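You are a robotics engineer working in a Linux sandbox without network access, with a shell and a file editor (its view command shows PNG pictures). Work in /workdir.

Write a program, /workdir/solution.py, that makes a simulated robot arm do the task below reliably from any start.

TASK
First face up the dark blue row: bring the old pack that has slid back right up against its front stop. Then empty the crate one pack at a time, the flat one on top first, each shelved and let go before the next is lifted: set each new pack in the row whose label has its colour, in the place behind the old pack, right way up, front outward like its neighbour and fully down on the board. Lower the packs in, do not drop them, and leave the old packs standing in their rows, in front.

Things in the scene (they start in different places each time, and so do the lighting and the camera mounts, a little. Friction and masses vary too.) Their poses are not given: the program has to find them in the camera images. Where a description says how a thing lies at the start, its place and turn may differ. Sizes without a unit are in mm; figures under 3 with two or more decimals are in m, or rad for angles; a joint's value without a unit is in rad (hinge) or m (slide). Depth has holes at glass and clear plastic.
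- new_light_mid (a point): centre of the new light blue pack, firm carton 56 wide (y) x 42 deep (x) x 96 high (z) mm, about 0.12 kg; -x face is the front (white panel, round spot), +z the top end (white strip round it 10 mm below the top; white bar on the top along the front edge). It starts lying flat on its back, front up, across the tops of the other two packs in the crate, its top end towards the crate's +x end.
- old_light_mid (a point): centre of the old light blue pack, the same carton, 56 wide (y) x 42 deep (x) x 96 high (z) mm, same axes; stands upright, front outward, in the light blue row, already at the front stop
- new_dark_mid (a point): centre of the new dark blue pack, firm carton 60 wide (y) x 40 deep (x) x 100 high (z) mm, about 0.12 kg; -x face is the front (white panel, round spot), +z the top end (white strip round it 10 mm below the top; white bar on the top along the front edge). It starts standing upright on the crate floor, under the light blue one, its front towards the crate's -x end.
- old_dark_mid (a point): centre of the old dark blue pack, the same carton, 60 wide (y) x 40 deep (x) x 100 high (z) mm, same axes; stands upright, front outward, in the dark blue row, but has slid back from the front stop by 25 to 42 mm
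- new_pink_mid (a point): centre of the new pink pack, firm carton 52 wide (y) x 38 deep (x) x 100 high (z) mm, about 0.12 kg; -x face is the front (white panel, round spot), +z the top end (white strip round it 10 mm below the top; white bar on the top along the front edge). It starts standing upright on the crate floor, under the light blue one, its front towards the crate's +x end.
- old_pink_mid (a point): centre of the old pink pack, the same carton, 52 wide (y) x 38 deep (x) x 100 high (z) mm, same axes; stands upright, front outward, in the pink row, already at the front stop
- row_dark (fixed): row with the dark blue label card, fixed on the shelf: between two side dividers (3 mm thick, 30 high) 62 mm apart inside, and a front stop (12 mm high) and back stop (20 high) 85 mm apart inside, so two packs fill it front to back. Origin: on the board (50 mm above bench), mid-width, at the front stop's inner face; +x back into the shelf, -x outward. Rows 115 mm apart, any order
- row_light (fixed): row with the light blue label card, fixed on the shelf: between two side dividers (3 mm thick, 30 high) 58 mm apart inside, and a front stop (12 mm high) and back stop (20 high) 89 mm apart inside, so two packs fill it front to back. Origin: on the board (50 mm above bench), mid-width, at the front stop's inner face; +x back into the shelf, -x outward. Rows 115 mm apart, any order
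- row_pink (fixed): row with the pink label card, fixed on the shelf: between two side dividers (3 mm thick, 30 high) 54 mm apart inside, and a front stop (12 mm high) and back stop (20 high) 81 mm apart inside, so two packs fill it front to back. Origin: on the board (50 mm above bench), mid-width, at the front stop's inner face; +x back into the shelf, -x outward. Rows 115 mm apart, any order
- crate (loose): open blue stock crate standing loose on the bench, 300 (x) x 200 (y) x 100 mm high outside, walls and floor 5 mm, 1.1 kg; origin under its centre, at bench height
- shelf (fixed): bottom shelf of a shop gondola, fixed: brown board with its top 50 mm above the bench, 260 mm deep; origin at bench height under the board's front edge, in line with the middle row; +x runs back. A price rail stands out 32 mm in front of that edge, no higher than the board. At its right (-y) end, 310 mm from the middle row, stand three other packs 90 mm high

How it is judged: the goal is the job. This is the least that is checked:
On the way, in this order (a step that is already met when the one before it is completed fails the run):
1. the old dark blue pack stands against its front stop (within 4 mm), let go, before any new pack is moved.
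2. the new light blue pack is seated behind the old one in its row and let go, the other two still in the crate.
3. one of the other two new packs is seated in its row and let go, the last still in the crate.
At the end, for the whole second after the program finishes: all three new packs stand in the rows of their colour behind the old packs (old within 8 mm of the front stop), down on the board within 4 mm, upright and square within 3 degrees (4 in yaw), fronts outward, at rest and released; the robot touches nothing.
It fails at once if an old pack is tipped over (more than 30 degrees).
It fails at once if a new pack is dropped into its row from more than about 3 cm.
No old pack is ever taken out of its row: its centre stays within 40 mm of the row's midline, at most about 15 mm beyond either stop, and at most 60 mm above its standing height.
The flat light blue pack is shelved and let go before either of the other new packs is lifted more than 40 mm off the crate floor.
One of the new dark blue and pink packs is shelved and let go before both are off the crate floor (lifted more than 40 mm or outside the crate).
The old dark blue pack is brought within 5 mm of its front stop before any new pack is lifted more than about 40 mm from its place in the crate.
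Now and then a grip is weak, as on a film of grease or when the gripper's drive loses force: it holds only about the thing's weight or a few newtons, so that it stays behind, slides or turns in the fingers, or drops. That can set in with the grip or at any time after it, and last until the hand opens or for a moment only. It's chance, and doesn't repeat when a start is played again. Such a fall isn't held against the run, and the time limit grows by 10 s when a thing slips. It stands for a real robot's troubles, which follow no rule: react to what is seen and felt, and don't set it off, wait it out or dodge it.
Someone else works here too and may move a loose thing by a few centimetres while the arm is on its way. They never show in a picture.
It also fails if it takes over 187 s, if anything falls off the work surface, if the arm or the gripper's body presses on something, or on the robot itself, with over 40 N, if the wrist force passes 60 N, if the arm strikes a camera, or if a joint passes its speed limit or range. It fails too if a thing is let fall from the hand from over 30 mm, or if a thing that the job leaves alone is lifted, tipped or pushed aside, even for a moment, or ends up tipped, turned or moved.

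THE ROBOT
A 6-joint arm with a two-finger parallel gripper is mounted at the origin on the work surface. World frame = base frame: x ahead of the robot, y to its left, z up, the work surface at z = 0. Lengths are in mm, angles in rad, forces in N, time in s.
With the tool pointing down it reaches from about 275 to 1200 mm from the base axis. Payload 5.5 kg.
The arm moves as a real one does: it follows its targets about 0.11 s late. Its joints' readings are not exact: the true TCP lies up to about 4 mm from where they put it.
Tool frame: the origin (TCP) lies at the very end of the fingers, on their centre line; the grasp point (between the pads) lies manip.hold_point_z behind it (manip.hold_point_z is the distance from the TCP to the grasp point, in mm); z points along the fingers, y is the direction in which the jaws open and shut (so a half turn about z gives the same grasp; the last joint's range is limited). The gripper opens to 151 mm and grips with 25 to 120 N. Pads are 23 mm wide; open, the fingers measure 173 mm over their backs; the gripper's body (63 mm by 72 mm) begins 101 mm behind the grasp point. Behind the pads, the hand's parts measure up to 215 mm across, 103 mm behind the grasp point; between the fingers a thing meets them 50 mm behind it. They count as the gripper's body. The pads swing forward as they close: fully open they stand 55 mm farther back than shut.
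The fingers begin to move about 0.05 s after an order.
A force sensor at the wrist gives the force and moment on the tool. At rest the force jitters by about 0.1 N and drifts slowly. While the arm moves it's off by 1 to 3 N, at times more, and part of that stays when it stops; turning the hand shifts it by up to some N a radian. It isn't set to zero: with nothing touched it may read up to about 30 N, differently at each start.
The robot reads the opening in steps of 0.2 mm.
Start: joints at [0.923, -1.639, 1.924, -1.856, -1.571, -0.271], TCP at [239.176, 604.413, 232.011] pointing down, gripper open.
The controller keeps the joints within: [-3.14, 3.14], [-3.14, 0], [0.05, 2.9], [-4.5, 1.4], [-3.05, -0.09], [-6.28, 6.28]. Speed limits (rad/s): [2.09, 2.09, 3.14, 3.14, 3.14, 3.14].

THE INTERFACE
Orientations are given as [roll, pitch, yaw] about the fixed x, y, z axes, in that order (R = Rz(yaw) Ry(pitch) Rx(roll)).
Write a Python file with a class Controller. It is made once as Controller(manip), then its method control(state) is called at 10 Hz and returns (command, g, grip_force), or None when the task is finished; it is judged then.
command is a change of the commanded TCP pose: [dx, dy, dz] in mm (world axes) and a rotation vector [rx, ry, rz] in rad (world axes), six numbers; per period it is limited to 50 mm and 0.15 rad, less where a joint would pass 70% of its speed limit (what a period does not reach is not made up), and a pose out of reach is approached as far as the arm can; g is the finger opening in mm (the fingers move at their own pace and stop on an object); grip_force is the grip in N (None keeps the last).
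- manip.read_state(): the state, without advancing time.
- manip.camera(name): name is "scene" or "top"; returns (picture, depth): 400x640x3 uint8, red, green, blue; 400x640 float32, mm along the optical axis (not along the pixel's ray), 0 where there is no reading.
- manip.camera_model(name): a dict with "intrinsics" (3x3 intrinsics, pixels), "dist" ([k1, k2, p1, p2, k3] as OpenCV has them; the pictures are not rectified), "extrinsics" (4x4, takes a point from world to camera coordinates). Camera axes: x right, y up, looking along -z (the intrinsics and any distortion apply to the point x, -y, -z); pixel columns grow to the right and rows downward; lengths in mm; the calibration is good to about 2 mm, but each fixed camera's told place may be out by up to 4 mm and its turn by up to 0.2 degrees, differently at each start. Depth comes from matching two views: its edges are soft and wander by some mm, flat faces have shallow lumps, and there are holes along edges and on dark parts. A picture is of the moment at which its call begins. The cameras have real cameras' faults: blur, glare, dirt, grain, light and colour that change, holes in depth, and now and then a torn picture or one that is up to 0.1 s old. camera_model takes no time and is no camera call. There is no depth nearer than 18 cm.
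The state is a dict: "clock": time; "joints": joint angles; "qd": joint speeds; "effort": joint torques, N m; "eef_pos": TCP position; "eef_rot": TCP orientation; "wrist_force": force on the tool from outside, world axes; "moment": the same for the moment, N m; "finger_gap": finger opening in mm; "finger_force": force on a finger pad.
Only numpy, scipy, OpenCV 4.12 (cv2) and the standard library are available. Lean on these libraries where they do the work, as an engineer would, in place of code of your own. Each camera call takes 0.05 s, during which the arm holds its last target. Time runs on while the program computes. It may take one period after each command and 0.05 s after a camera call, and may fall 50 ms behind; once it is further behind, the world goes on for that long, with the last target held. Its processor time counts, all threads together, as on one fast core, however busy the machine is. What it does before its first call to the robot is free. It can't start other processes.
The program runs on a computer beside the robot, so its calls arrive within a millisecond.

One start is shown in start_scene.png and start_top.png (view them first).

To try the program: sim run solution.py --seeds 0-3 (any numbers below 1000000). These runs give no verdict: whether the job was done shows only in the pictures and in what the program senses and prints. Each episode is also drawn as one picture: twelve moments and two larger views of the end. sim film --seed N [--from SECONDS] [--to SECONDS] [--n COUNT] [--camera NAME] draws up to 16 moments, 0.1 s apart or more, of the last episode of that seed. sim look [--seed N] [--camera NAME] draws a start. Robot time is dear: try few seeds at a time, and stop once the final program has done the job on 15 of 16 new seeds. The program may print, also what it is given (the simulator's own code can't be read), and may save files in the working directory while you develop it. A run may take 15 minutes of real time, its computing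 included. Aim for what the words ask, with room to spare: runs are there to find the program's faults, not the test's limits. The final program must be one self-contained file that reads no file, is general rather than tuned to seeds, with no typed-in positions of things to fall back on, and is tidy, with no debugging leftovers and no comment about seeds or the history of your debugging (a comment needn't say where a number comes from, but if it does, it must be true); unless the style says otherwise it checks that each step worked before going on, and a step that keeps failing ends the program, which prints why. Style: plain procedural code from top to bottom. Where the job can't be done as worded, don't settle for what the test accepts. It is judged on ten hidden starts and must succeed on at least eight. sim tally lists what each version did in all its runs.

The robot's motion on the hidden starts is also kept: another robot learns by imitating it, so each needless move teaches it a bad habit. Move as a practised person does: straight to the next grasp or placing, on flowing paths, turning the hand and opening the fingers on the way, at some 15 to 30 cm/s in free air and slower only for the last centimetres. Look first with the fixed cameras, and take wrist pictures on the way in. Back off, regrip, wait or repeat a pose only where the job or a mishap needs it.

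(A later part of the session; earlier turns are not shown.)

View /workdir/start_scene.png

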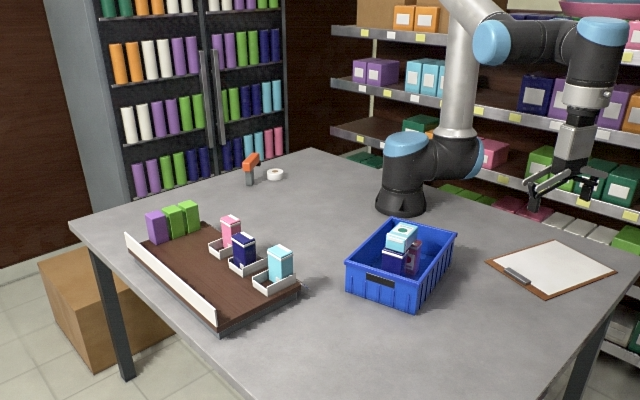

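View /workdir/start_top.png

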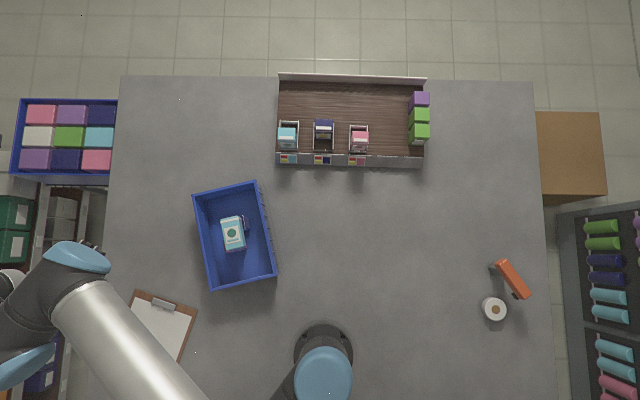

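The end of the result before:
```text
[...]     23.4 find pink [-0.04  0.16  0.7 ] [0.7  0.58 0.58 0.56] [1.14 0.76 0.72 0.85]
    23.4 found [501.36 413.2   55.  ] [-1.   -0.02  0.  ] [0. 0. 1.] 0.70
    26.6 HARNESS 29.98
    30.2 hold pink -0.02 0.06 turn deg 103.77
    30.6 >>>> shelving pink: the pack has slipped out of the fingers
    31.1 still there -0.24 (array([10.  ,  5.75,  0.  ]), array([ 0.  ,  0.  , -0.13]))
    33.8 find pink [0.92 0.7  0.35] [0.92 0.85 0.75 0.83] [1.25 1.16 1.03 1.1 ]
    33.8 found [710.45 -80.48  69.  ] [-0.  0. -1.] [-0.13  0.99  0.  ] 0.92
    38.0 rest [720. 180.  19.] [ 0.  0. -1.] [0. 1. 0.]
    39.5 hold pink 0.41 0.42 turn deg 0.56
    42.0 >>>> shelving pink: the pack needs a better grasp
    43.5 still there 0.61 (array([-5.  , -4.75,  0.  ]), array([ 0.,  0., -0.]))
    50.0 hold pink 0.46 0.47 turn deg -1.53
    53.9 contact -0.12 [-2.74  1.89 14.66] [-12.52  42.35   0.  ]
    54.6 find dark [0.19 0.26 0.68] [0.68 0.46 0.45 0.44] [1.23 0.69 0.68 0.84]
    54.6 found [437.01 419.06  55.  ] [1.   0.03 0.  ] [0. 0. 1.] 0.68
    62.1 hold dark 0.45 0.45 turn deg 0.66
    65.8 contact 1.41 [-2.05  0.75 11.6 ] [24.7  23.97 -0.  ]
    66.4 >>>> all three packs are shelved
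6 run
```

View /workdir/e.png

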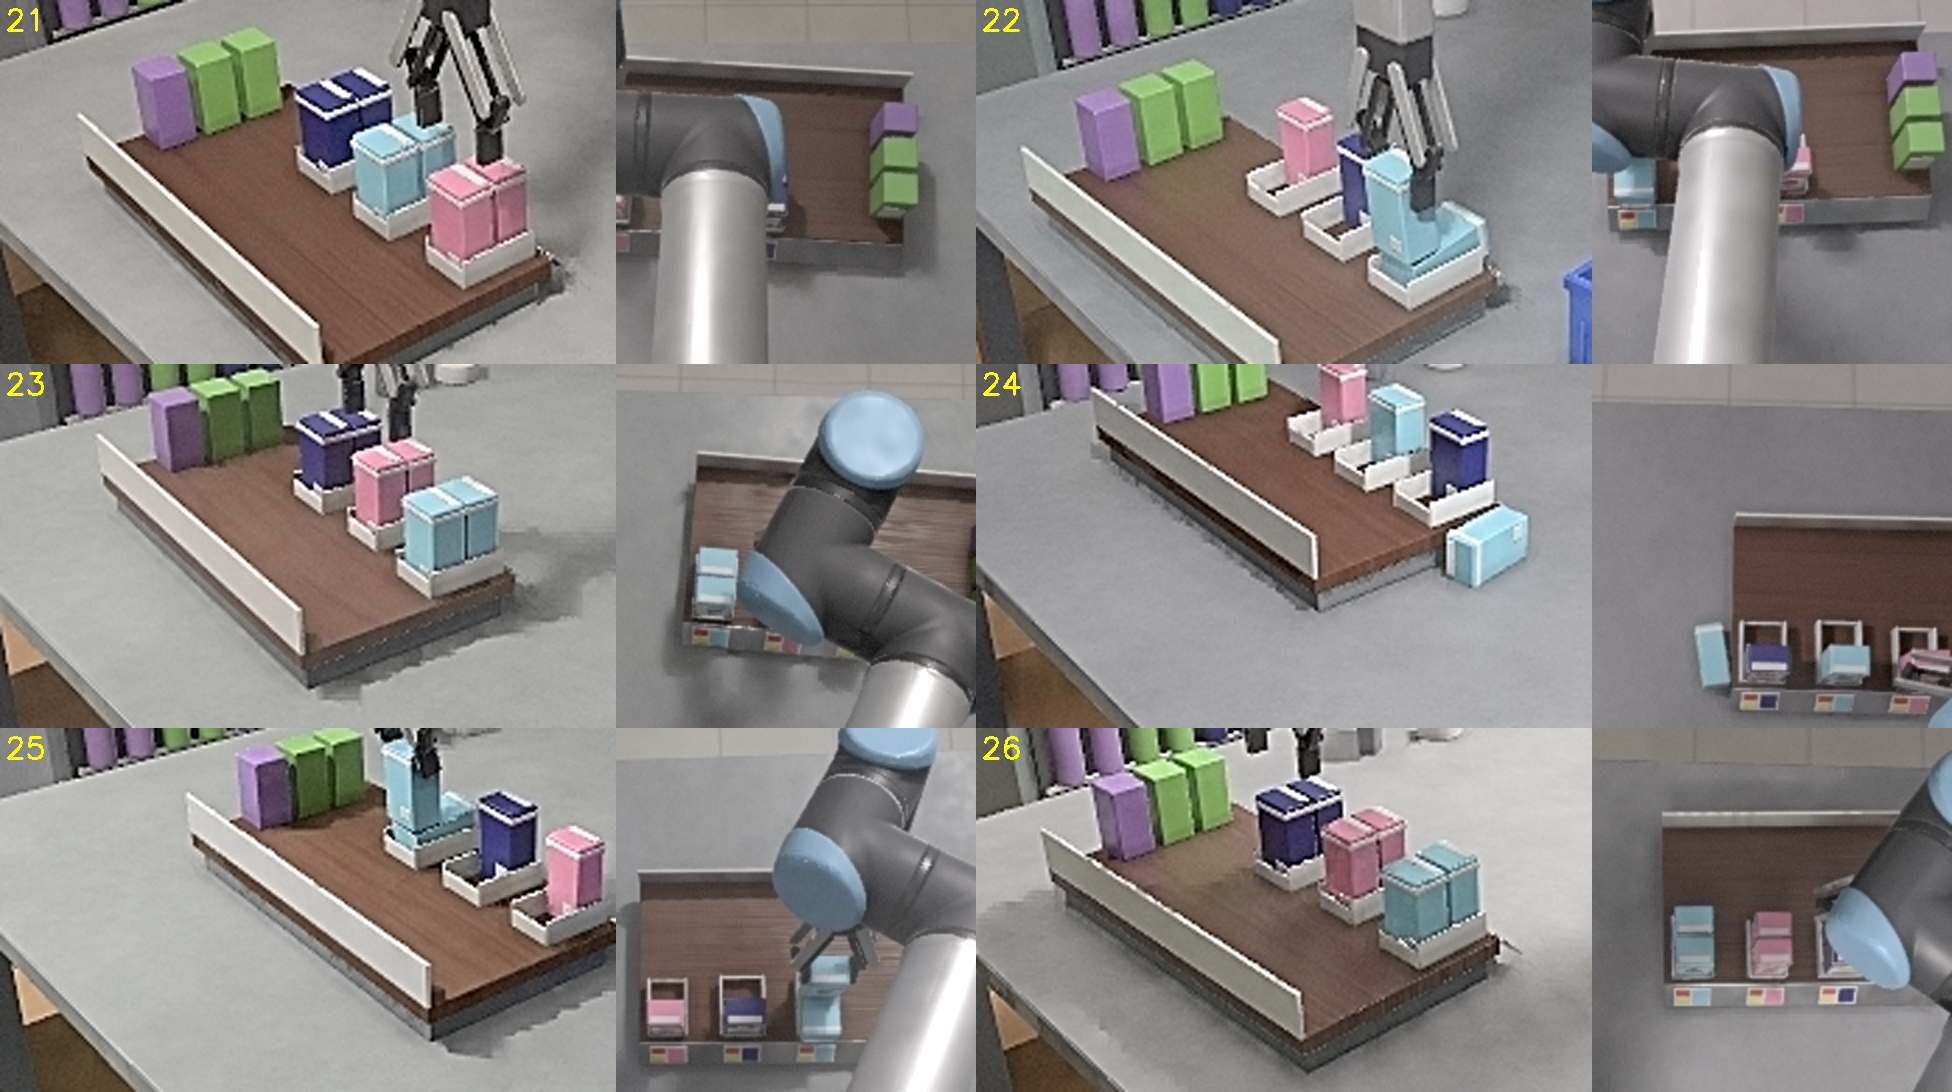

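```bash
cd /workdir; python3 - <<'E'
from ed import *
e=Ed()
e.r('''    """The free grasp that comes most nearly from the pack's top end, as (cost, tool pose, width)."""''','''    """The free grasp that comes most nearly from the pack's top end.

    Returns its cost, the tool pose, the width gripped and the opening to come in with.
    """''')
e.r('''    for axis in (1, 0):
        jaws = place[:3, axis]
        if abs(jaws[2]) > .65:''','''    for room, axis in itertools.product((FINGER_ROOM, FINGER_ROOM / 2), (1, 0, 2)):
        jaws = place[:3, axis]
        if options or abs(jaws[2]) > .65:''')
e.r('''            hits = hand_hits(grasp, size[axis] + FINGER_ROOM, points) if reachable(grasp) else np.inf
            if hits <= 5:
                regrasp = not fits_row(job, name, np.linalg.inv(grasp) @ place)
                options.append((np.arccos(np.clip(from_top, -1, 1)) + regrasp, grasp, size[axis]))
    return min(options, key=lambda option: option[0], default=(np.inf, None, None))''','''            if reachable(grasp) and hand_hits(grasp, size[axis] + room, points) <= STRAY_POINTS:
                regrasp = not fits_row(job, name, np.linalg.inv(grasp) @ place)
                cost = np.arccos(np.clip(from_top, -1, 1)) + regrasp
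                options.append((cost, grasp, size[axis], size[axis] + room))
    return min(options, key=lambda option: option[0], default=(np.inf, None, None, None))''')
e.r("hand_hits(hand, gap, points) <= 5","hand_hits(hand, gap, points) <= STRAY_POINTS")
e.r("\nPERIOD = .1","STRAY_POINTS = 5                              # depth points that do not yet make an obstacle\n\nPERIOD = .1")
e.r("_, grasp, width = choose_grasp","_, grasp, width, opening = choose_grasp")
e.r("np.linalg.inv(grasp) @ place, width + FINGER_ROOM","np.linalg.inv(grasp) @ place, opening")
e.r("contents=None","contents=np.empty((0, 3))")
e.r("            job.shelved.append(name)\n","            job.shelved.append(name)\n            job.contents = np.empty((0, 3))\n")
e.r('''        seen, score = fit([look(job.manip, job.scene)], name, job.last[name])
''','''        scene = look(job.manip, job.scene, True)
        check_old_packs(job, scene)
        seen, score = fit([scene], name, job.last[name])
''')
e.r("def rides_high(",'''def check_old_packs(job, scene):
    """End the job if the scene camera sees through the place of an old pack's upper part."""
    for name, standing in job.old.items():
        pixels, depths = project(job.scene, to_world(standing, 16 * CORNERS + 30 * Z))
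        seen = cv2.remap(scene.depth, pixels[None], None, cv2.INTER_NEAREST)[0]
        if np.median(seen - depths) > 30:
            raise JobFailed(f"the old {name} pack has been knocked over")


def rides_high(''')
e.w()
E
sh mk.sh; awk 'length>100{print FILENAME":"FNR": "length}' solution.py; sed -n '1,60p;290,$p' solution.py > /tmp/a.txt; head -c 29000 /tmp/a.txt
```

```bash
cd /workdir; tail -c +29001 /tmp/a.txt
```

```text
solution.py:185: 102
solution.py:189: 101
solution.py:295: 103
solution.py:305: 104
solution.py:409: 104
solution.py:490: 110
solution.py:503: 103
solution.py:518: 103
solution.py:586: 104
solution.py:668: 103
solution.py:690: 102
solution.py:706: 106
solution.py:741: 106
solution.py:750: 105
solution.py:800: 101
solution.py:827: 102
solution.py:919: 101
solution.py:1192: 126
"""Face up the dark blue row, then shelve the three packs from the crate.

The packs are found by fitting a model of the carton to the pictures of the two fixed cameras.
The rows are narrower than the cameras' error, so they are felt for while the old pack is faced
up, and each new pack is measured in the hand, against the old ones, before it is lowered.
Lengths are in mm, angles in rad, forces in N. A pose is a 4x4 matrix.
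"""
import itertools
from collections import deque
from types import SimpleNamespace

import cv2
import numpy as np
from scipy.optimize import least_squares
from scipy.spatial.distance import cdist
from scipy.spatial.transform import Rotation
from scipy.special import expit, softmax

cv2.setNumThreads(1)

X, Y, Z = np.eye(3)
SIZE = {"light": np.array([42., 56., 96.]),
        "dark": np.array([40., 60., 100.]),
        "pink": np.array([38., 52., 100.])}
HUE = {"light": (140, 185, 212), "dark": (222, 241, 260),      # least, usual, most, in degrees
       "pink": (268, 335, 370), "crate": (205, 226, 248)}
BOARD, CRATE_FLOOR = 50., 5.                  # heights above the bench
DIVIDER, BACK_STOP = 30., 20.                 # heights above the board
ROW_PITCH, SIDE_PLAY, DEPTH_PLAY = 115., 2., 5.
CRATE = np.array([300., 200., 100.])
CORNERS = np.array(list(itertools.product((-.5, .5), repeat=3)))
CLEARLY_SEEN = .4                             # least score of a fit that is acted on
STRAY_POINTS = 5                              # depth points that do not yet make an obstacle

PERIOD = .1
FAST, BRISK, NEAR, CREEP = 280., 190., 110., 13.      # mm/s
TURN_SPEED = np.array([1., 1., 1.3])          # rad/s about x, y and z
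FIRM, GENTLE = 45., 25.                       # grips: to square a pack in the pads, to lower it
WRIST = 395.                                  # from the TCP back to where moments are measured
MAX_TILT = np.radians(70)                     # of the hand from straight down
GRASP_DEPTH = 18.                             # of the grasp point from a pack's end
FINGER_ROOM = 30.                             # opening beyond a pack's width
CLEAR = 175.                                  # TCP height at which the fingers clear shelved packs
PAD_STIFFNESS = 45.                           # N/mm, sideways on a held pack
TRIES = 6


class Mishap(Exception):
    """A step has gone wrong and can be tried again."""


class JobFailed(Exception):
    """The job cannot go on."""


# ---------------------------------------------------------------- poses

def pose(position=(0, 0, 0), turn=(0, 0, 0)):
    result = np.eye(4)
    result[:3, :3] = Rotation.from_rotvec(turn).as_matrix()
                 np.cross(Z, normals[face]) * (half + .5), 3.3 * Z) for face in (0, 1, 3, 4)]
    patches += [(2, (8 - d, 0, h + .5), 5 * X, .82 * w * Y),           # bar
                (3, (-d - .5, 0, -.1 * h), .8 * w * Y, .5 * h * Z),        # panel
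                (3, (-d - 1, 0, -.42 * h), .6 * w * Y, 2.5 * Z),           # line of text
                (3, (-d - 1, 0, 1), 11.5 * Y, 11.5 * Z)]                   # spot
    return [(face, centre + np.array([a + b, a - b, -a - b, b - a])) for face, centre, a, b in patches]


PATCHES = {name: carton_patches(size) for name, size in SIZE.items()}


def inside_by(polygons, pixels):
    """The distance of each pixel inward from each side of convex polygons."""
    sides = np.roll(polygons, -1, axis=-2) - polygons
    inward = sides[..., ::-1] * np.float32([1, -1]) / np.linalg.norm(sides, axis=-1, keepdims=True)
    inward *= np.sign(np.sum(inward * (polygons.mean(-2, keepdims=True) - polygons), -1, keepdims=True))
    return inward @ pixels.T - np.sum(inward * polygons, -1, keepdims=True)


def colour_equations(view, name, poses, sunk):
    """Least-squares equations for the pose, from a drawing of the pack matched to the picture.

    The poses are the present guess and one small step from it for each unknown. The colours of
    the patches and of the surroundings are free. The lowest `sunk` mm of the pack are left out.
    """
    camera, size = view.camera, SIZE[name]
    upper = np.maximum(CORNERS * size, [-np.inf, -np.inf, sunk - size[2] / 2])
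    hull = cv2.convexHull(project(camera, to_world(poses[0], upper))[0])[:, 0]
    low, high = np.int32(np.clip([hull.min(0) - 3, hull.max(0) + 5], 0, [640, 400]))
    pixels = grid(np.arange(low[0], high[0]), np.arange(low[1], high[1]))
    depth = view.depth[pixels[:, 1], pixels[:, 0]]
    nearest = project(camera, to_world(poses[0], upper))[1].min()
    hidden = np.uint8((depth > 0) & (depth < nearest - 15)).reshape(high - low)
    if hidden.size < 100:
        return 0, 0
    hidden = cv2.dilate(hidden, np.ones((5, 5))).ravel() > 0
    pixels = pixels[~hidden & (inside_by(hull, pixels).min(0) > -2.3)]
    if len(pixels) < 100:
        return 0, 0
    seen, pixels = view.picture[pixels[:, 1], pixels[:, 0]], np.float32(pixels)

    facing = MODEL[name].normals @ to_local(poses[0], camera.eye) > np.tile(size / 2, 2)
    corners = np.array([corners for face, corners in PATCHES[name] if facing[face]])
    around = np.vstack([np.linspace(a, b, 1 + int(np.linalg.norm(b - a) / 11), endpoint=False)
                        for a, b in zip(hull, np.roll(hull, 1, axis=0))])
    around = softmax(-cdist(around, pixels, "sqeuclidean") / 11 ** 2, axis=0)
    drawings = []
    for guess in poses:
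        sides = expit(inside_by(project(camera, to_world(guess, corners))[0], pixels) * (1.7 / .85))
        cover = (sides[:, 0] + sides[:, 2] - 1) * (sides[:, 1] + sides[:, 3] - 1)
        drawings.append(np.vstack([cover, around * (1 - cover[:facing.sum()].sum(0))]).T)

    layers, weights = drawings[0], np.ones(len(pixels))
    for _ in range(3):
        solver = np.linalg.inv((layers.T * weights) @ layers + 1e-3 * np.eye(layers.shape[1]))
        solver = solver @ (layers.T * weights)
        colours = solver @ seen
        error = seen - layers @ colours
        misfit = np.sum(error ** 2, axis=1)
        weights = 1 / (1 + misfit / (2.25 * np.median(misfit) + 1e-4))
    slopes = np.array([(drawing - layers) @ colours for drawing in drawings[1:]])
    slopes = (slopes - layers @ (solver @ slopes)).reshape(len(slopes), -1)
    weighted_slopes = slopes * np.repeat(weights, 3) / (np.median(misfit) + 1e-4)
    return weighted_slopes @ slopes.T, weighted_slopes @ error.ravel()


def polish(views, name, start, normal=Z, turn=True, sunk=0.):
    """Refine a fitted pose, in the same plane, to a fraction of a pixel."""
    steps = np.diag([.2, .2, .005])[:3 if turn else 2]
    for _ in range(10):
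        poses = slid_and_turned(start, normal, np.vstack([np.zeros(3), steps]))
        left, right = map(sum, zip(*[colour_equations(view, name, poses, sunk) for view in views]))
        change = np.linalg.solve(left + .1 * np.eye(len(steps)), right + np.zeros(len(steps)))
        start = slid_and_turned(start, normal, np.clip(1.4 * change, -8, 8)[None] @ steps)[0]
        if np.abs(change).max() < .2:
            break
    return start


# ---------------------------------------------------------------- finding things

def find_crate(top):
    points = cloud(top)
    rim = (likeness(top, "crate") > .5) & (np.abs(points[..., 2] - 85) < 25) & top.camera.bench
    for blob in blobs(cv2.dilate(np.uint8(rim), np.ones((5, 5)))):
        centre, sides, angle = cv2.minAreaRect(points[blob & rim][:, :2].copy())
        if np.allclose(sorted(sides, reverse=True), CRATE[:2], atol=30):
            yaw = (angle + (90 if sides[0] > sides[1] else 0)) % 180 - 90
            return pose((*centre, 0), np.radians(yaw) * Z)
    return None


def crate_margin(crate, points):
    """How far points are inside the crate's outline, seen from above."""
    return np.min(CRATE[:2] / 2 - np.abs(to_local(crate, points)[..., :2]), axis=-1)


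def shelf_yaw(top, middle, rough):
    """The yaw at which the shelf's long edges add up most sharply."""
    across, along = np.r_[-45:-5:1.5, 200:290:1.5], np.arange(-140, 250, 6.)
    points = grid(across, along, [0]).reshape(len(across), -1, 3)
    yaws, sharpness = rough + np.linspace(-.04, .04, 41), []
    for yaw in yaws:
        pixels, _ = project(top.camera, to_world(pose((*middle[:2], BOARD), yaw * Z), points))
        profile = cv2.remap(top.picture, pixels, None, cv2.INTER_LINEAR).mean(1)
        sharpness.append(np.sum(np.diff(profile, axis=0)[np.diff(across) < 2] ** 2))
    return yaws[np.argmax(sharpness)]


def find_rows(top, scene, crate):
    """The frame of each row and the pose of the old pack that stands in it."""
    points = np.array([cloud(top), cloud(scene)])
    tops = [points[0][blob].mean(0)[:2]
            for blob in blobs((np.abs(points[0, ..., 2] - 148) < 18) & top.camera.bench, least=80)]
    tops = [xy for xy in tops if np.hypot(*xy) > 350 and crate_margin(crate, np.r_[xy, 0]) < 0]
    high = np.abs(points[..., 2] - 125) < 35
    near = cdist(np.reshape(tops, (-1, 2)), points[high][:, :2]) < 45
    old = {}
    for name, size in SIZE.items():
        coloured = np.array([(likeness(view, name) > .7) * (name != "dark" or view.picture[..., 0] < .7)
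                             * np.exp(-((view.hsv[..., 0] - HUE[name][1]) / 30) ** 2)
                             for view in (top, scene)])
        amounts = near @ coloured[high]
        if max(amounts, default=0) < 25:
            raise Mishap(f"the old {name} pack is not to be seen")
        old[name] = pose((*tops[np.argmax(amounts)], BOARD + size[2] / 2))
    for refine in (False, True):
        dx, dy, _ = old["light"][:3, 3] - old["pink"][:3, 3]
        yaw = np.arctan(-dx / dy)
        order = sorted(old, key=lambda name: old[name][1, 3])
        fronts = {name: np.array([SIZE[name][0] / 2, (i - 1) * ROW_PITCH, SIZE[name][2] / 2])
                  for i, name in enumerate(order) if name != "dark"}
        if refine:
            yaw = shelf_yaw(top, to_world(old["pink"], -fronts["pink"]), yaw)
        old = {name: fit([top], name, pose(old[name][:3, 3], yaw * Z), turn=0)[0] for name in old}
    old = {name: polish([top], name, old[name], turn=False, sunk=42) for name in old}
    origins = [to_world(old[name], -front) for name, front in fronts.items()]
    if np.linalg.norm(origins[0] - origins[1]) > 8:
        raise Mishap("the old packs do not stand as the rows should")
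    middle = pose(np.mean(origins, 0), yaw * Z)
    return {name: middle @ pose((i - 1) * ROW_PITCH * Y) for i, name in enumerate(order)}, old


def place_in_row(job, name, behind):
    """The pose of a pack at the front stop, or in the middle of the room behind that place."""
    depth, _, height = SIZE[name]
    return job.rows[name] @ pose((depth / 2 + behind * (depth + DEPTH_PLAY / 2), 0, height / 2))


def on_shelf(job):
    """The colour and pose of each pack that stands in a row."""
    return list(job.old.items()) + [(name, place_in_row(job, name, True)) for name in job.shelved]


def within(frame, size, points, margin=0.):
    return np.all(np.abs(to_local(frame, points)) < size / 2 + margin, axis=-1)


def shift_all_seen(job, shift):
    """Correct where the cameras, and the rows seen by them, lie with respect to the robot."""
    for frames in (job.rows, job.old):
        frames.update({name: moved(frame, shift) for name, frame in frames.items()})
    job.top.eye, job.scene.eye = job.top.eye + shift, job.scene.eye + shift


def expect_packs(job, ahead):
    """Note how the new packs are packed in a crate whose +x end lies in the given direction."""
    frame = pose(job.crate[:3, 3], np.arctan2(ahead[1], ahead[0]) * Z)
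    standing = CRATE_FLOOR + SIZE["dark"][2] / 2
    lying = CRATE_FLOOR + SIZE["dark"][2] + SIZE["light"][0] / 2
    job.last = {"light": frame @ pose(lying * Z, np.pi / 2 * Y), "dark": frame @ pose(standing * Z),
                "pink": frame @ pose(standing * Z, np.pi * Z)}


def survey(job):
    """Find the crate, the rows and the old packs, and line the scene camera up with the top one."""
    top, scene = look(job.manip, job.top, True), look(job.manip, job.scene, True)
    job.crate = find_crate(top)
    if job.crate is None:
        raise Mishap("the crate is not to be seen")
    job.rows, job.old = find_rows(top, scene, job.crate)
    errors = []
    for name, standing in job.old.items():
        seen, _ = fit([scene], name, standing, reach=24, turn=0)
        error, _ = difference(polish([scene], name, seen, turn=False, sunk=42), standing)
        ray = standing[:3, 3] - job.scene.eye
        errors.append(error - ray * (error @ ray) / (ray @ ray))
    error = np.mean(errors, 0)
    job.scene.eye = job.scene.eye + error
    sideways = np.cross(Z, ray) / np.linalg.norm(ray[:2])
    shift_all_seen(job, -sideways * (error @ sideways) / 2)       # each camera takes half the blame
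    expect_packs(job, job.crate[:3, 0])
    pink = to_local(job.crate, cloud(scene)[likeness(scene, "pink") > .9])
    pink = pink[np.all(np.abs(pink - [0, 0, 60]) < [130, 80, 45], axis=1)]
    pink_in_front = np.count_nonzero(pink[:, 0] > 0) > max(len(pink) / 2, 40)
    job.order = ["light", "pink", "dark"] if pink_in_front else ["light", "dark", "pink"]
    points = cloud(top)
    outside = (crate_margin(job.crate, points) < -25) & (points[..., 2] < 260)
    job.skyline = cv2.dilate(points[..., 2] * outside, np.ones((5, 5)))
    points = points[top.camera.bench][::3]
    job.clutter = points[(points[:, 2] > 20) & (points[:, 2] < 180) & (crate_margin(job.crate, points) < -25)]
    for name in SIZE:
        job.clutter = job.clutter[~within(job.old[name], SIZE[name], job.clutter, 15)]


def tilted_to_depth(name, level, points):
    """A level pose, tilted to the slope that the depth points show on the pack's upper face."""
    upward = level[2, :3].round()
    face = moved(level, np.abs(upward) @ SIZE[name] / 2 * Z)
    points = points[within(face, np.where(upward, 60, SIZE[name] - 16), points)] - face[:3, 3]
    if len(points) < 20:
        return level
    along_x, along_y, lift = least_squares(lambda p: points[:, :2] @ p[:2] + p[2] - points[:, 2],
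                                           [0, 0, np.median(points[:, 2])], loss="cauchy", f_scale=2).x
    return moved(face, lift * Z, np.arctan([along_y, -along_x, 0])) @ np.linalg.inv(face) @ level


def resting_fits(job, name, top, seen):
    """A fit of the pack lying on its back, lying on its side and standing, to a patch of points."""
    height = np.percentile(seen[:, 2], 75, method="nearest")
    middle = seen[np.abs(seen[:, 2] - height) < 12].mean(0)
    in_crate = crate_margin(job.crate, middle) > 0
    floors = (CRATE_FLOOR, CRATE_FLOOR + SIZE["dark"][2]) if in_crate else (0, BOARD)
    steps = grid([-8, 0, 8], [-8, 0, 8], np.linspace(0, 2 * np.pi, 20, endpoint=False))
    fits = []
    for thickness, lying in zip(SIZE[name], np.pi / 2 * np.array([Y, X, 0 * Z])):
        floor = height - thickness
        if floor > floors[0] - 15:
            floor = next((known for known in floors if abs(known - floor) < 10), max(floor, floors[0]))
            start = pose((*middle[:2], floor + thickness / 2), lying)
            start, _ = best_of([top], name, slid_and_turned(start, Z, steps))
            fits.append(fit([top], name, start, reach=16))
    return fits


def familiarity(last, found):
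    """A bonus for lying as the pack last lay; it decides where glare has wiped out the marks."""
    shift, turn = difference(last, found)
    same_rest = np.linalg.norm(shift) < 90 and abs(shift[2]) < 5 and last[2, :3] @ found[2, :3] > .9
    return same_rest * (.15 + .1 * (np.linalg.norm(turn) < 1))


def find_new_pack(job, name, top, scene):
    """The pose of a new pack, wherever and however it lies; None if it is not clearly seen."""
    crate = find_crate(top)
    job.crate = job.crate if crate is None else crate
    points, size = cloud(top), SIZE[name]
    arm = (points[..., 2] > 215) & (top.depth > 0)
    raised = (points[..., 2] > np.maximum(job.skyline, 6) + 16) & (points[..., 2] < 215)
    raised &= top.camera.bench
    mask = raised & (likeness(top, name) > .45)
    if name == "dark":                        # soft depth edges give the pink pack a blue fringe
        pink = cv2.erode(np.uint8(likeness(top, "pink") > .9), np.ones((3, 3)))
        mask &= cv2.dilate(pink, np.ones((9, 9))) == 0
    known = (np.abs(crate_margin(job.crate, points[mask])) < 16) & (points[mask][:, 2] < 112)
    for other, place in on_shelf(job):
        known |= within(place, SIZE[other], points[mask], 7)
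    mask[mask] = ~known
    fits = []
    for blob in blobs(cv2.dilate(np.uint8(mask), np.ones((3, 3))), least=110)[:4]:
        fits += resting_fits(job, name, top, points[blob & mask])
        if any(score > .55 for _, score in fits):
            break
    if not fits:
        return None

    best = max(score for _, score in fits)
    flipped = [fit([top], name, found @ pose(turn=np.pi * axis))
               for found, score in fits if score > best - .12 for axis in (0 * X, X, Y, Z)]
    nearby = grid([-4, 0, 4], [-4, 0, 4], [0])
    merits = [score + best_of([scene], name, slid_and_turned(found, Z, nearby))[1] / 2
              + familiarity(job.last[name], found) for found, score in flipped]
    found, score = flipped[np.argmax(merits)]
    leaning = tilted_to_depth(name, found, points[raised])
    if not close_to(found, leaning, np.inf, .2 + familiarity(job.last[name], found)):
        for axis in (1, 0, 2, 1, 0, 2):
            leaning, _ = fit([top, scene], name, leaning, leaning[:3, axis])
        if np.abs(leaning[2, :3]).max() < np.cos(.15):
            found, score = best_of([top], name, np.array([found, leaning]))
    left, upper, wide, high = cv2.boundingRect(project(job.top, to_world(found, CORNERS * size))[0])
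    hidden = np.count_nonzero(arm[upper:upper + high, left:left + wide]) > 20
    if hidden or score + familiarity(job.last[name], found) / 2 < CLEARLY_SEEN:
        return None
    found = polish([top], name, found, sunk=42 * (found[2, 2] > .9))
    others = points[raised]
    job.contents = others[(crate_margin(job.crate, others) > 20) & ~within(found, size, others, 14)
                          & (others[:, 2] > lowest(name, found) + 15)]
    return found


def lowest(name, place):
    return to_world(place, CORNERS * SIZE[name])[:, 2].min()


def look_past_fingers(job, careful=False):
    """A scene view in which the finger on the camera's side is marked as being in the way."""
    view, hand, gap = look(job.manip, job.scene, careful), hand_pose(job.state), job.state["finger_gap"]
    side = np.sign(to_local(hand, job.scene.eye)[1])
    finger = CORNERS * [27, 10, 70] + [0, side * (gap / 2 + 6), -35 - pad_setback(gap)]
    outline = cv2.convexHull(project(job.scene, to_world(hand, finger))[0])
    cv2.fillConvexPoly(view.depth, np.int32(outline.round()), 1.)
    return view


def measure_hold(job, name, hold):
    """The pose of the held pack in the tool frame: between the pads it can only slide and turn."""
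    view, hand = look_past_fingers(job, True), hand_pose(job.state)
    jaws, pivot = hand[:3, 1], pose(-grasp_setback(job, job.state["finger_gap"]) * Z)
    square, score = fit([view], name, hand @ hold, jaws, reach=24, turn=0)
    swung = np.array([hand @ pivot @ pose(turn=angle * Y) @ np.linalg.inv(pivot) @ hold
                      for angle in np.linspace(-2, 2, 27)])
    swung = np.vstack([swung @ pose((x, 0, z)) for x in (-8, 0, 8) for z in (0, -12, -24)])
    turned, turned_score = fit([view], name, best_of([view], name, swung)[0], jaws)
    turned = polish([view], name, turned if turned_score > score + .02 else square, jaws)
    if close_to(square, turned, 10, .055):
        turned = polish([view], name, square, jaws, turn=False)
    return np.linalg.inv(hand) @ turned if max(score, turned_score) > .15 else None


def slid_back(job, scene):
    """How far behind its front stop the old dark pack is seen; None if it is not seen."""
    front = place_in_row(job, "dark", False)
    places = np.array([front @ pose((x, 0, z)) for x in range(-3, 47) for z in (-1, 1)])
    seen, score = best_of([scene], "dark", places)
    return to_local(front, seen[:3, 3])[0] if score > .08 else None


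def check_old_packs(job, scene):
    """End the job if the scene camera sees through the place of an old pack's upper part."""
    for name, standing in job.old.items():
        pixels, depths = project(job.scene, to_world(standing, 16 * CORNERS + 30 * Z))
        seen = cv2.remap(scene.depth, pixels[None], None, cv2.INTER_NEAREST)[0]
        if np.median(seen - depths) > 30:
            raise JobFailed(f"the old {name} pack has been knocked over")


def rides_high(job, name, seat):
    """Whether the pack has been pushed up in the fingers by a divider or the back stop."""
    scene, across = look_past_fingers(job), seat[:3, 1]
    down, *up = [fit([scene], name, moved(seat, height * Z), across, turn=0)[1]
                 for height in (0, BACK_STOP, DIVIDER)]
    return max(up) > max(down + .12, .28)


# ---------------------------------------------------------------- choosing grasps and places

def pad_setback(gap):
    """How far the fingertips stand behind the TCP at an opening."""
    return 80 - np.sqrt(80 ** 2 - (gap / 2) ** 2)


def grasp_setback(job, gap):
    return job.manip.hold_point_z + pad_setback(gap)


def last_joint(job, target, turn):
    """Roughly where the last joint will stand when the hand has made the turn to the target."""
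    (x, y, _), (to_x, to_y, _) = job.state["eef_pos"], target[:3, 3]
    return job.state["joints"][5] + np.arctan2(to_y, to_x) - np.arctan2(y, x) - turn[2]


def grasp_pose(job, point, approach, jaws, width):
    """The tool pose that grips a width at a point, the way round that takes the lesser turn."""
    grasp = pose(point + approach * grasp_setback(job, width))
    grasp[:3, :3] = np.c_[np.cross(jaws, approach), jaws, approach]

    def effort(option):
        turn = difference(job.goal, option)[1]
        return np.linalg.norm(turn) + .3 * abs(last_joint(job, option, turn))

    return min((grasp, grasp @ pose(turn=np.pi * Z)), key=effort)


def obstacles(job):
    """Points on all that the hand has to keep clear of."""
    box = grid(*[np.linspace(-.5, .5, n) for n in (31, 21, 4)])
    walls = box[np.abs(box[:, :2]).max(1) == .5]
    packs = [to_world(place, walls[::5] * SIZE[name]) for name, place in on_shelf(job)]
    return np.vstack([job.clutter, job.contents, to_world(job.crate, (walls + Z / 2) * CRATE), *packs])


def wrist_of(hand):
    """The wrist's centre, the middle of its first joint's housing, and that joint's axis."""
    centre = to_world(hand, -WRIST * Z)
    heading = np.arctan2(centre[1], centre[0]) - np.arcsin(min(174 / np.hypot(*centre[:2]), 1))
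    axis = np.array([-np.sin(heading), np.cos(heading), 0])
    link = np.cross(hand[:3, 2], axis)
    return centre, centre - 120 * link / np.linalg.norm(link) - 80 * axis, axis


def hand_hits(hand, gap, points):
    """The number of points inside the pads, the finger links, the gripper's body and the wrist."""
    tip = pad_setback(gap)
    x, y, z = to_local(hand, points).T
    parts = [(12, gap / 2 + 12, tip, tip + 50), (22, gap / 2 + 34, tip + 50, 150),
             (45, 50, 120, 290), (80, 80, 290, 470)]
    inside = [(np.abs(x) < thick) & (np.abs(y) < wide) & (-z > near) & (-z < far)
              for thick, wide, near, far in parts]
    _, housing, axis = wrist_of(hand)
    along = (points - housing) @ axis
    inside.append((np.abs(along) < 150) & (np.sum((points - housing) ** 2, 1) - along ** 2 < 75 ** 2))
    return np.count_nonzero(np.any(inside, axis=0))


def reachable(hand):
    centre, housing, axis = wrist_of(hand)
    return (340 < np.hypot(*centre[:2]) < 1150 and housing[2] > 130
            and abs(hand[:3, 2] @ axis) < .85 and hand[2, 2] < -np.cos(MAX_TILT + .05))


def fits_row(job, name, hold):
    """Whether a pack so held can be lowered into its row, the hand clear of the old pack."""
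    hand = place_in_row(job, name, True) @ np.linalg.inv(hold)
    old = grid(np.linspace(-.5, .5, 9), [0], np.linspace(0, .5, 9)) * SIZE[name]
    return (abs(hold[1, 1]) > .9 and reachable(hand) and hand[2, 2] < -.55
            and hand[2, 3] > BOARD + DIVIDER + 8
            and not hand_hits(hand, SIZE[name][1], to_world(place_in_row(job, name, False), old - 5 * X)))


def choose_grasp(job, name, place, points):
    """The free grasp that comes most nearly from the pack's top end.

    Returns its cost, the tool pose, the width gripped and the opening to come in with.
    """
    size, options = SIZE[name], []
    for room, axis in itertools.product((FINGER_ROOM, FINGER_ROOM / 2), (1, 0, 2)):
        jaws = place[:3, axis]
        if options or abs(jaws[2]) > .65:
            continue
        down = jaws * jaws[2] - Z
        for tilt in np.linspace(-MAX_TILT, MAX_TILT, 15):
            approach = Rotation.from_rotvec(tilt * jaws).apply(down / np.linalg.norm(down))
            from_top = -approach @ place[:3, 2]
            end = np.sign(from_top) * (abs(from_top) > .3)
            point = to_world(place, end * (size[2] / 2 - GRASP_DEPTH) * Z)
            pad_drop = job.manip.hold_point_z * np.cos(tilt) + 11.5 * abs(np.sin(tilt))
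            point[2] = max(point[2], lowest(name, place) + pad_drop + 4)
            grasp = grasp_pose(job, point, approach, jaws, size[axis])
            if reachable(grasp) and hand_hits(grasp, size[axis] + room, points) <= STRAY_POINTS:
                regrasp = not fits_row(job, name, np.linalg.inv(grasp) @ place)
                cost = np.arccos(np.clip(from_top, -1, 1)) + regrasp
                options.append((cost, grasp, size[axis], size[axis] + room))
    return min(options, key=lambda option: option[0], default=(np.inf, None, None, None))


def choose_rest(job, name, hold):
    """A pose on free bench in which to put a badly held pack, so as to get a better grasp."""
    points = obstacles(job)
    spots = grid(np.arange(300, 760, 20.), np.arange(-300, 420, 20.), [0])
    spots = spots[np.linalg.norm(spots, axis=1) > 420]
    room = cdist(spots[:, :2], points[::4, :2]).min(1)
    spot = spots[np.argmax(np.minimum(room, 130) - .08 * np.linalg.norm(spots - job.goal[:3, 3], axis=1))]
    options = []
    for lying in np.pi / 2 * np.array([0 * Z, Y, -Y, X, -X]):
        for yaw in np.linspace(0, 2 * np.pi, 8, endpoint=False):
            place = moved(pose(spot, lying), turn=yaw * Z)
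            place[2, 3] -= lowest(name, place)
            hand = place @ np.linalg.inv(hold)
            gap = job.held + FINGER_ROOM
            pads = to_world(hand, grid([-12, 12], [0], [-pad_setback(job.held)]))
            if reachable(hand) and pads[:, 2].min() > 1 and hand_hits(hand, gap, points) <= STRAY_POINTS:
                cost = choose_grasp(job, name, place, points)[0]
                options.append((cost + .1 * np.linalg.norm(difference(job.goal, hand)[1]), place))
        if min((cost for cost, _ in options), default=np.inf) < 1:
            break
    if not options:
        raise JobFailed(f"there is no way to put the {name} pack down for a better grasp")
    return min(options, key=lambda option: option[0])[1]


# ---------------------------------------------------------------- moving and feeling
# From here on, functions that take time are generators: each yield is one control period.

def hand_pose(state):
    return pose(state["eef_pos"], Rotation.from_euler("xyz", state["eef_rot"]).as_rotvec())


def tick(job, goal=None, smooth=True):
    """Command the running mean of the last goals, which rounds corners, starts and stops."""
    job.goal = job.goal if goal is None else goal
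    job.trail.extend([job.goal] * (1 if smooth else job.trail.maxlen))
    shift, turn = np.mean([difference(job.sent, past) for past in job.trail], axis=0)
    job.sent = moved(job.sent, shift, turn)
    yield np.r_[shift, turn], job.opening, job.grip
    if job.held and job.state["finger_gap"] < job.held - 5:
        job.held, job.opening = 0., job.held + FINGER_ROOM
        raise Mishap("the pack has slipped out of the fingers")


def nudge(job, shift):
    yield from tick(job, moved(job.sent, shift), smooth=False)


def settle(job, extra=0):
    """Come to rest at the goal, making up any way that the joints' speed limits have cost."""
    for _ in range(job.trail.maxlen - 2 + extra):
        yield from tick(job)
    due = job.sent
    yield from tick(job)
    if not close_to(due, hand_pose(job.state), 3, .012):
        yield from tick(job)
        yield from tick(job)
        goal, job.sent = job.goal, hand_pose(job.state)
        yield from nudge(job, 0 * Z)
        yield from line(job, goal, NEAR)
        for _ in range(job.trail.maxlen):
            yield from tick(job)


def follow(job, path, turn, speed):
    """Run along a line of points at an even speed while turning; stop if the hand meets anything."""
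    start, force = job.goal, job.state["wrist_force"]
    run = np.r_[0, np.cumsum(np.linalg.norm(np.diff(path, axis=0), axis=1))]
    count
```

```text
= int(max(run[-1] / speed, np.linalg.norm(turn / TURN_SPEED)) / PERIOD) + 1
    for share in np.arange(1, count + 1) / count:
        point = np.array([np.interp(share * run[-1], run, column) for column in path.T])
        yield from tick(job, moved(start, point - start[:3, 3], share * turn))
        push = job.state["wrist_force"] - force
        if np.linalg.norm(push) > 18 and np.linalg.norm(job.state["wrist_force"] - job.tare) > 12:
            yield from tick(job, moved(hand_pose(job.state), push / 10), smooth=False)
            raise Mishap("the hand has met something")


def line(job, target, speed):
    path = np.array([job.goal[:3, 3], target[:3, 3]])
    yield from follow(job, path, difference(job.goal, target)[1], speed)


def arc(job, target, leave=40 * Z, arrive=40 * Z):
    """Swing through free air, setting off along `leave` and coming in against `arrive`."""
    start, end = job.goal[:3, 3], target[:3, 3]
    leave, arrive = min(np.linalg.norm(end - start) / 150, 1) * np.array([leave, arrive])
    s = np.linspace(0, 1, 50)[:, None]
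    path = ((1 - s) ** 3 * start + 3 * (1 - s) ** 2 * s * (start + leave)
            + 3 * (1 - s) * s ** 2 * (end + arrive) + s ** 3 * end)
    turn = difference(job.goal, target)[1]
    if abs(turn[2]) > 1 and abs(last_joint(job, target, turn)) > 5.6:
        yield from follow(job, path[:26], -np.sign(turn[2]) * 2.5 * Z, FAST)      # the long way round
        path, turn = path[25:], difference(job.goal, target)[1]
    yield from follow(job, path, turn, FAST)


def rise(job, height):
    """Go straight up until the TCP is at the height."""
    if job.goal[2, 3] < height:
        yield from line(job, moved(job.goal, (height - job.goal[2, 3]) * Z), BRISK)


def wrench(job):
    return np.r_[job.state["wrist_force"], 1000 * job.state["moment"]]


def felt(job, zero, point):
    """The force at a point. Its level part is taken from the moment, which is the steadier."""
    _, _, fz, mx, my, _ = wrench(job) - zero
    x, y, z = point - to_world(job.sent, -WRIST * Z)
    return np.array([(my + x * fz) / z, (y * fz - mx) / z, fz])


def close_fingers(job, width):
    job.opening, job.grip = width - 20, FIRM
    for _ in range(10):
        before = job.state["finger_gap"]
        yield from tick(job)
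        gap = job.state["finger_gap"]
        if gap < width + 4 and (before - gap < .3 or job.state["finger_force"] > FIRM / 2):
            break
    if abs(job.state["finger_gap"] - width) > 4:
        yield from let_go(job, max(width, job.state["finger_gap"]))
        raise Mishap("the fingers have not closed on the pack's sides")
    job.held = width


def let_go(job, width):
    job.held, job.opening = 0., width + FINGER_ROOM
    for _ in range(10):
        yield from tick(job)
        if job.state["finger_gap"] > width + 3:
            return
    raise JobFailed("the fingers do not open")


# ---------------------------------------------------------------- facing up

def grip_in_row(job, zero, across, width):
    """Close on a pack that stands between dividers, centring on it once one pad touches."""
    while job.opening > width + 1:
        job.opening -= 3
        yield from tick(job)
        push = felt(job, zero, job.sent[:3, 3]) @ across
        if abs(push) > .4:
            off_centre = max(job.state["finger_gap"] - width, 0) / 2 + abs(push) / 10
            yield from nudge(job, np.sign(push) * off_centre * across)
            yield from tick(job)
            break
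    yield from close_fingers(job, width)


def feel_row_middle(job, zero, row):
    """Touch both dividers with the held pack; returns the row's midline as an offset from `row`."""
    across, touches = row[:3, 1], []

    def push():
        return felt(job, zero, job.sent[:3, 3] - 25 * Z) @ across

    for _ in range(20):
        if abs(push()) < 4:
            break
        yield from nudge(job, across * push() / 25)
    first = -1 if push() > 0 else 1
    for side in (first, -first):
        for _ in range(20):
            if -side * push() > 1.2:
                break
            yield from nudge(job, .6 * side * across)
        touches.append(to_local(row, job.state["eef_pos"])[1] + push() / PAD_STIFFNESS)
    if abs(abs(touches[0] - touches[1]) - SIDE_PLAY) > 1.2:
        raise Mishap("the old pack is not held firm and square")
    return np.mean(touches)


def pull_to_stop(job, zero, row, way):
    """Draw the held pack along the midline; returns the way left, and whether it met the stop.

    A light drag on the way means that the pack trails in the fingers: pulling on would tip it.
    """
    end, dragging = to_local(row, job.sent[:3, 3])[0] - way, 0
    for count in itertools.count(1):
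        x, y, _ = to_local(row, job.sent[:3, 3])
        yield from nudge(job, row[:3, :3] @ [-np.clip((x - end) / 2, 1, min(1.5 * count, 5)), -y, 0])
        left = to_local(row, job.state["eef_pos"])[0] - end
        drag, rub, _ = felt(job, zero, job.sent[:3, 3] - 40 * Z) @ row[:3, :3]
        stopped = drag - abs(rub) > 1.5 or drag > 10
        dragging = dragging + 1 if drag - abs(rub) > .35 else 0
        if stopped or dragging > (1 if left > 5 else 3) or left < -9:
            return left, stopped


def face_up(job):
    """Bring the old dark pack to its front stop, and learn by touch where the rows are."""
    _, width, height = SIZE["dark"]
    across, front = job.rows["dark"][:3, 1], place_in_row(job, "dark", False)

    def grasp():
        return grasp_pose(job, to_world(job.old["dark"], (height / 2 - 30) * Z), -Z, across, width)

    if job.held:
        yield from nudge(job, -2 * Z)
        yield from let_go(job, width)
    job.opening = width + FINGER_ROOM
    if not close_to(job.goal, grasp(), 60, .1):
        yield from arc(job, moved(grasp(), 95 * Z), leave=0 * Z)
        yield from line(job, moved(grasp(), 55 * Z), BRISK)
        seen = slid_back(job, look(job.manip, job.scene))
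        if seen is not None and not close_to(front @ pose(seen * X), job.old["dark"], 7, 1):
            job.old["dark"] = front @ pose(seen * X)
    yield from line(job, grasp(), NEAR)
    yield from settle(job)
    job.opening = width + 22
    yield from tick(job)
    zero = wrench(job)
    yield from grip_in_row(job, zero, across, width)
    yield from nudge(job, 2.5 * Z)
    yield from tick(job)
    shift_all_seen(job, across * (yield from feel_row_middle(job, zero, job.rows["dark"])))

    front = place_in_row(job, "dark", False)
    way = to_local(front, job.old["dark"][:3, 3])[0]
    left, stopped = yield from pull_to_stop(job, zero, job.rows["dark"], way)
    yield from nudge(job, job.state["eef_pos"] - job.sent[:3, 3] - 2 * Z)
    yield from let_go(job, width)
    seen = slid_back(job, look_past_fingers(job))
    if seen is not None and abs(seen - left) > 8:
        left = seen
    if left > 3 or not stopped:
        job.old["dark"] = front @ pose(max(left, 0) * X)
        raise Mishap("the old dark pack has not come firmly against its stop")
    job.old["dark"] = front


# ---------------------------------------------------------------- shelving

def locate(job, name, disturbed):
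    """Find a new pack. The arm steps aside only if the pack can't be made out from where it is."""
    if disturbed:
        yield from rise(job, CLEAR)
        yield from settle(job, 2)
        scene = look(job.manip, job.scene, True)
        check_old_packs(job, scene)
        seen, score = fit([scene], name, job.last[name])
        if score > .3 and close_to(seen, job.last[name], 8, .16):
            return job.last[name]
    away = .75 if disturbed and job.goal[1, 3] < -100 else -.5
    for viewpoint in (None, None, pose(turn=away * Z) @ job.goal, job.home)[disturbed:]:
        if viewpoint is not None:
            yield from arc(job, moved(viewpoint, max(CLEAR + 30 - viewpoint[2, 3], 0) * Z))
            yield from settle(job)
        top, scene = look(job.manip, job.top, True), look(job.manip, job.scene)
        yield from rise(job, CLEAR)
        place = find_new_pack(job, name, top, scene)
        if place is not None:
            if name == "light" and not disturbed:
                expect_packs(job, place[:3, 2])
            job.last[name] = place
            return place
        yield from settle(job)
    raise Mishap(f"the new {name} pack is not to be seen")


def look_again(job, name, place, cameras):
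    """The pack's pose as the hand comes in: a new one if someone has moved it."""
    views = [look(job.manip, camera) for camera in cameras]
    _, stayed = best_of(views, name, slid_and_turned(place, Z, grid([-3, 0, 3], [-3, 0, 3], [0])))
    seen, score = fit(views, name, place, reach=56)
    if close_to(place, seen, 9, .15) or score < max(.12, stayed + .06):
        return place
    return polish(views, name, seen)


def pick(job, name, place):
    """Grip a pack and lift it clear."""
    _, grasp, width, opening = choose_grasp(job, name, place, obstacles(job))
    if grasp is None:
        raise JobFailed(f"the hand cannot get at the {name} pack")
    hold, job.opening = np.linalg.inv(grasp) @ place, opening
    back = (Z - grasp[:3, 2]) / np.linalg.norm(Z - grasp[:3, 2])
    above = moved(grasp, 100 * back)
    above[2, 3] = max(above[2, 3], CRATE[2] + 70)
    yield from arc(job, above, arrive=60 * Z)
    yield from line(job, moved(grasp, 55 * back), BRISK)
    seen = look_again(job, name, place, [job.scene, job.top] if grasp[2, 2] > -.8 else [job.scene])
    if seen is not place:
        print(f"the {name} pack has been moved")
        yield from tick(job, job.sent, smooth=False)
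        job.last[name], grasp = seen, seen @ np.linalg.inv(hold)
        yield from line(job, moved(grasp, 70 * back), NEAR)
    yield from line(job, grasp, NEAR)
    yield from settle(job)
    yield from close_fingers(job, width)
    job.hold = hold
    edge = CRATE[2] if crate_margin(job.crate, seen[:3, 3]) > 0 else BOARD + SIZE["dark"][2]
    yield from rise(job, grasp[2, 3] + max(60, edge + 20 - lowest(name, seen)))


def carry(job, name, hover):
    """Bring the held pack to a pose in the air; returns the hold as seen there, or None."""
    yield from arc(job, hover @ np.linalg.inv(job.hold), leave=80 * Z, arrive=30 * Z)
    job.grip = GENTLE
    yield from settle(job, 1)
    return measure_hold(job, name, job.hold)


def sink(job, zero, hold, name):
    """Creep down, giving way sideways, until the pack's foot bears on something.

    Returns the foot's height above the board and where, from its middle, it bears.
    """
    def foot(hand):
        return to_world(hand @ hold, -SIZE[name][2] / 2 * Z)

    bearing = 0
    while True:
        height = foot(hand_pose(job.state))[2] - BOARD
        push = felt(job, zero, foot(job.sent))
        load = push[2] - np.hypot(*push[:2])
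        bearing = bearing + 1 if load > 1.8 else 0
        if load > 5 or push[2] > 12 or bearing > 3:
            break
        if height < -7:
            raise Mishap("the pack does not meet the board")
        speed = CREEP / 3 if bearing else CREEP
        give = np.clip(push / 10, -.5, .5) * (np.abs(push) > .4) * (not bearing)
        yield from nudge(job, [give[0], give[1], -speed * PERIOD])
    first = wrench(job)
    yield from nudge(job, min(push[2] / 12, 1.2) * Z)
    force, moment = ((first + wrench(job)) / 2 - zero).reshape(2, 3)
    moment -= np.cross(foot(job.sent) - to_world(job.sent, -WRIST * Z), force)
    return height, np.cross(Z, moment) / max(force[2], 1)


def lower_into_row(job, name, hold):
    """Lower the pack behind the old one, stepping off a divider or the back stop if it catches.

    Returns whether it has come to stand on the board.
    """
    seat = place_in_row(job, name, True)
    back, across, _ = seat[:3, :3].T
    seated = moved(seat, -back) @ np.linalg.inv(hold)     # the old pack yields, the stop does not
    yield from line(job, moved(seated, 4 * back + (DIVIDER + 25) * Z), BRISK)
    yield from line(job, moved(seated, (DIVIDER + 4) * Z), NEAR)
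    yield from settle(job)
    yield from nudge(job, -CREEP * PERIOD * Z)
    last_side, sidestep = 0, 1.2
    for _ in range(8):
        height, bears = yield from sink(job, wrench(job), hold, name)
        if height < BACK_STOP - 5:
            if rides_high(job, name, seat):
                break
            shift_all_seen(job, across * (difference(seated, job.sent)[0] @ across) / 2)
            return True
        if height > DIVIDER + 6:
            break
        aside = -1.5 * back
        if height > (DIVIDER + BACK_STOP) / 2:
            side = np.sign(bears @ across)
            sidestep = max(sidestep / 2, .5) if side == -last_side else sidestep
            aside, last_side = -side * sidestep * across, side
        yield from nudge(job, (seated[2, 3] + height + 1.2 - job.sent[2, 3]) * Z)
        yield from nudge(job, aside)
        yield from tick(job)
    return False


def put_down(job, name):
    """Stand or lay the held pack on the bench."""
    for _ in range(3):
        job.last[name] = rest = choose_rest(job, name, job.hold)
        seen = yield from carry(job, name, moved(rest, 150 * Z))
        if seen is None:
            break
        as_planned, job.hold = close_to(seen, job.hold, 25, .15), seen
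        if as_planned:
            break
    else:
        raise Mishap("the pack keeps turning in the fingers")
    yield from line(job, moved(rest, 8 * Z) @ np.linalg.inv(job.hold), BRISK)
    yield from settle(job, 2)
    zero = wrench(job)
    for _ in range(40):
        yield from nudge(job, -.6 * Z)
        if (wrench(job) - zero)[2] > 2:
            break
    yield from nudge(job, .6 * Z)
    yield from let_go(job, job.held)


def shelve(job, name, disturbed):
    """One try at taking a new pack from where it is to its place in the row."""
    seat = place_in_row(job, name, True)
    if not job.held:
        place = yield from locate(job, name, disturbed)
        if close_to(place, seat, 7, .1):
            return
        yield from pick(job, name, place)
    hover = seat @ pose((8, 0, SIZE[name][2] + 28))
    for _ in range(4):
        if not fits_row(job, name, job.hold):
            break
        seen = yield from carry(job, name, hover)
        if seen is None:
            continue
        upright, job.hold = close_to(seen, job.hold, 25, .01), seen
        if upright and fits_row(job, name, job.hold):
            if (yield from lower_into_row(job, name, job.hold)):
                yield from let_go(job, job.held)
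                return
            print(f"the {name} pack will not go down into its row")
            yield from rise(job, (hover @ np.linalg.inv(job.hold))[2, 3] - 20)
        else:
            print(f"the {name} pack has shifted in the fingers")
    yield from put_down(job, name)
    raise Mishap("the pack needs a better grasp")


# ---------------------------------------------------------------- the job

def keep_trying(job, what, step):
    """Run step(is_a_retry) until it ends without a mishap."""
    for attempt in range(TRIES):
        try:
            yield from step(attempt > 0) or ()
            return
        except Mishap as mishap:
            print(f"{what}: {mishap}")
    raise JobFailed(f"{what} has failed {TRIES} times")


def restock(job):
    try:
        yield from keep_trying(job, "looking", lambda _: survey(job))
        yield from keep_trying(job, "facing up", lambda _: face_up(job))
        for name in job.order:
            yield from keep_trying(job, f"shelving {name}", lambda again: shelve(job, name, again))
            job.shelved.append(name)
            job.contents = np.empty((0, 3))
        yield from rise(job, CLEAR)
        print("all three packs are shelved")
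    except (JobFailed, Mishap) as failure:
        print(f"stopped: {failure}")
    job.held = 0.
    yield from settle(job, 1)


class Controller:
    def __init__(self, manip):
        state = manip.read_state()
        home = hand_pose(state)
        self.job = SimpleNamespace(
            manip=manip, state=state, tare=state["wrist_force"], top=set_up_camera(manip, "top"),
            scene=set_up_camera(manip, "scene"), home=home, goal=home, sent=home,
            trail=deque([home] * 4, maxlen=4), opening=state["finger_gap"], grip=FIRM, held=0.,
            hold=None,
            crate=None, rows={}, old={}, last={}, order=[], shelved=[], skyline=None, clutter=None, contents=np.empty((0, 3)))
        self.commands = restock(self.job)

    def control(self, state):
        self.job.state = state
        return next(self.commands, None)
```

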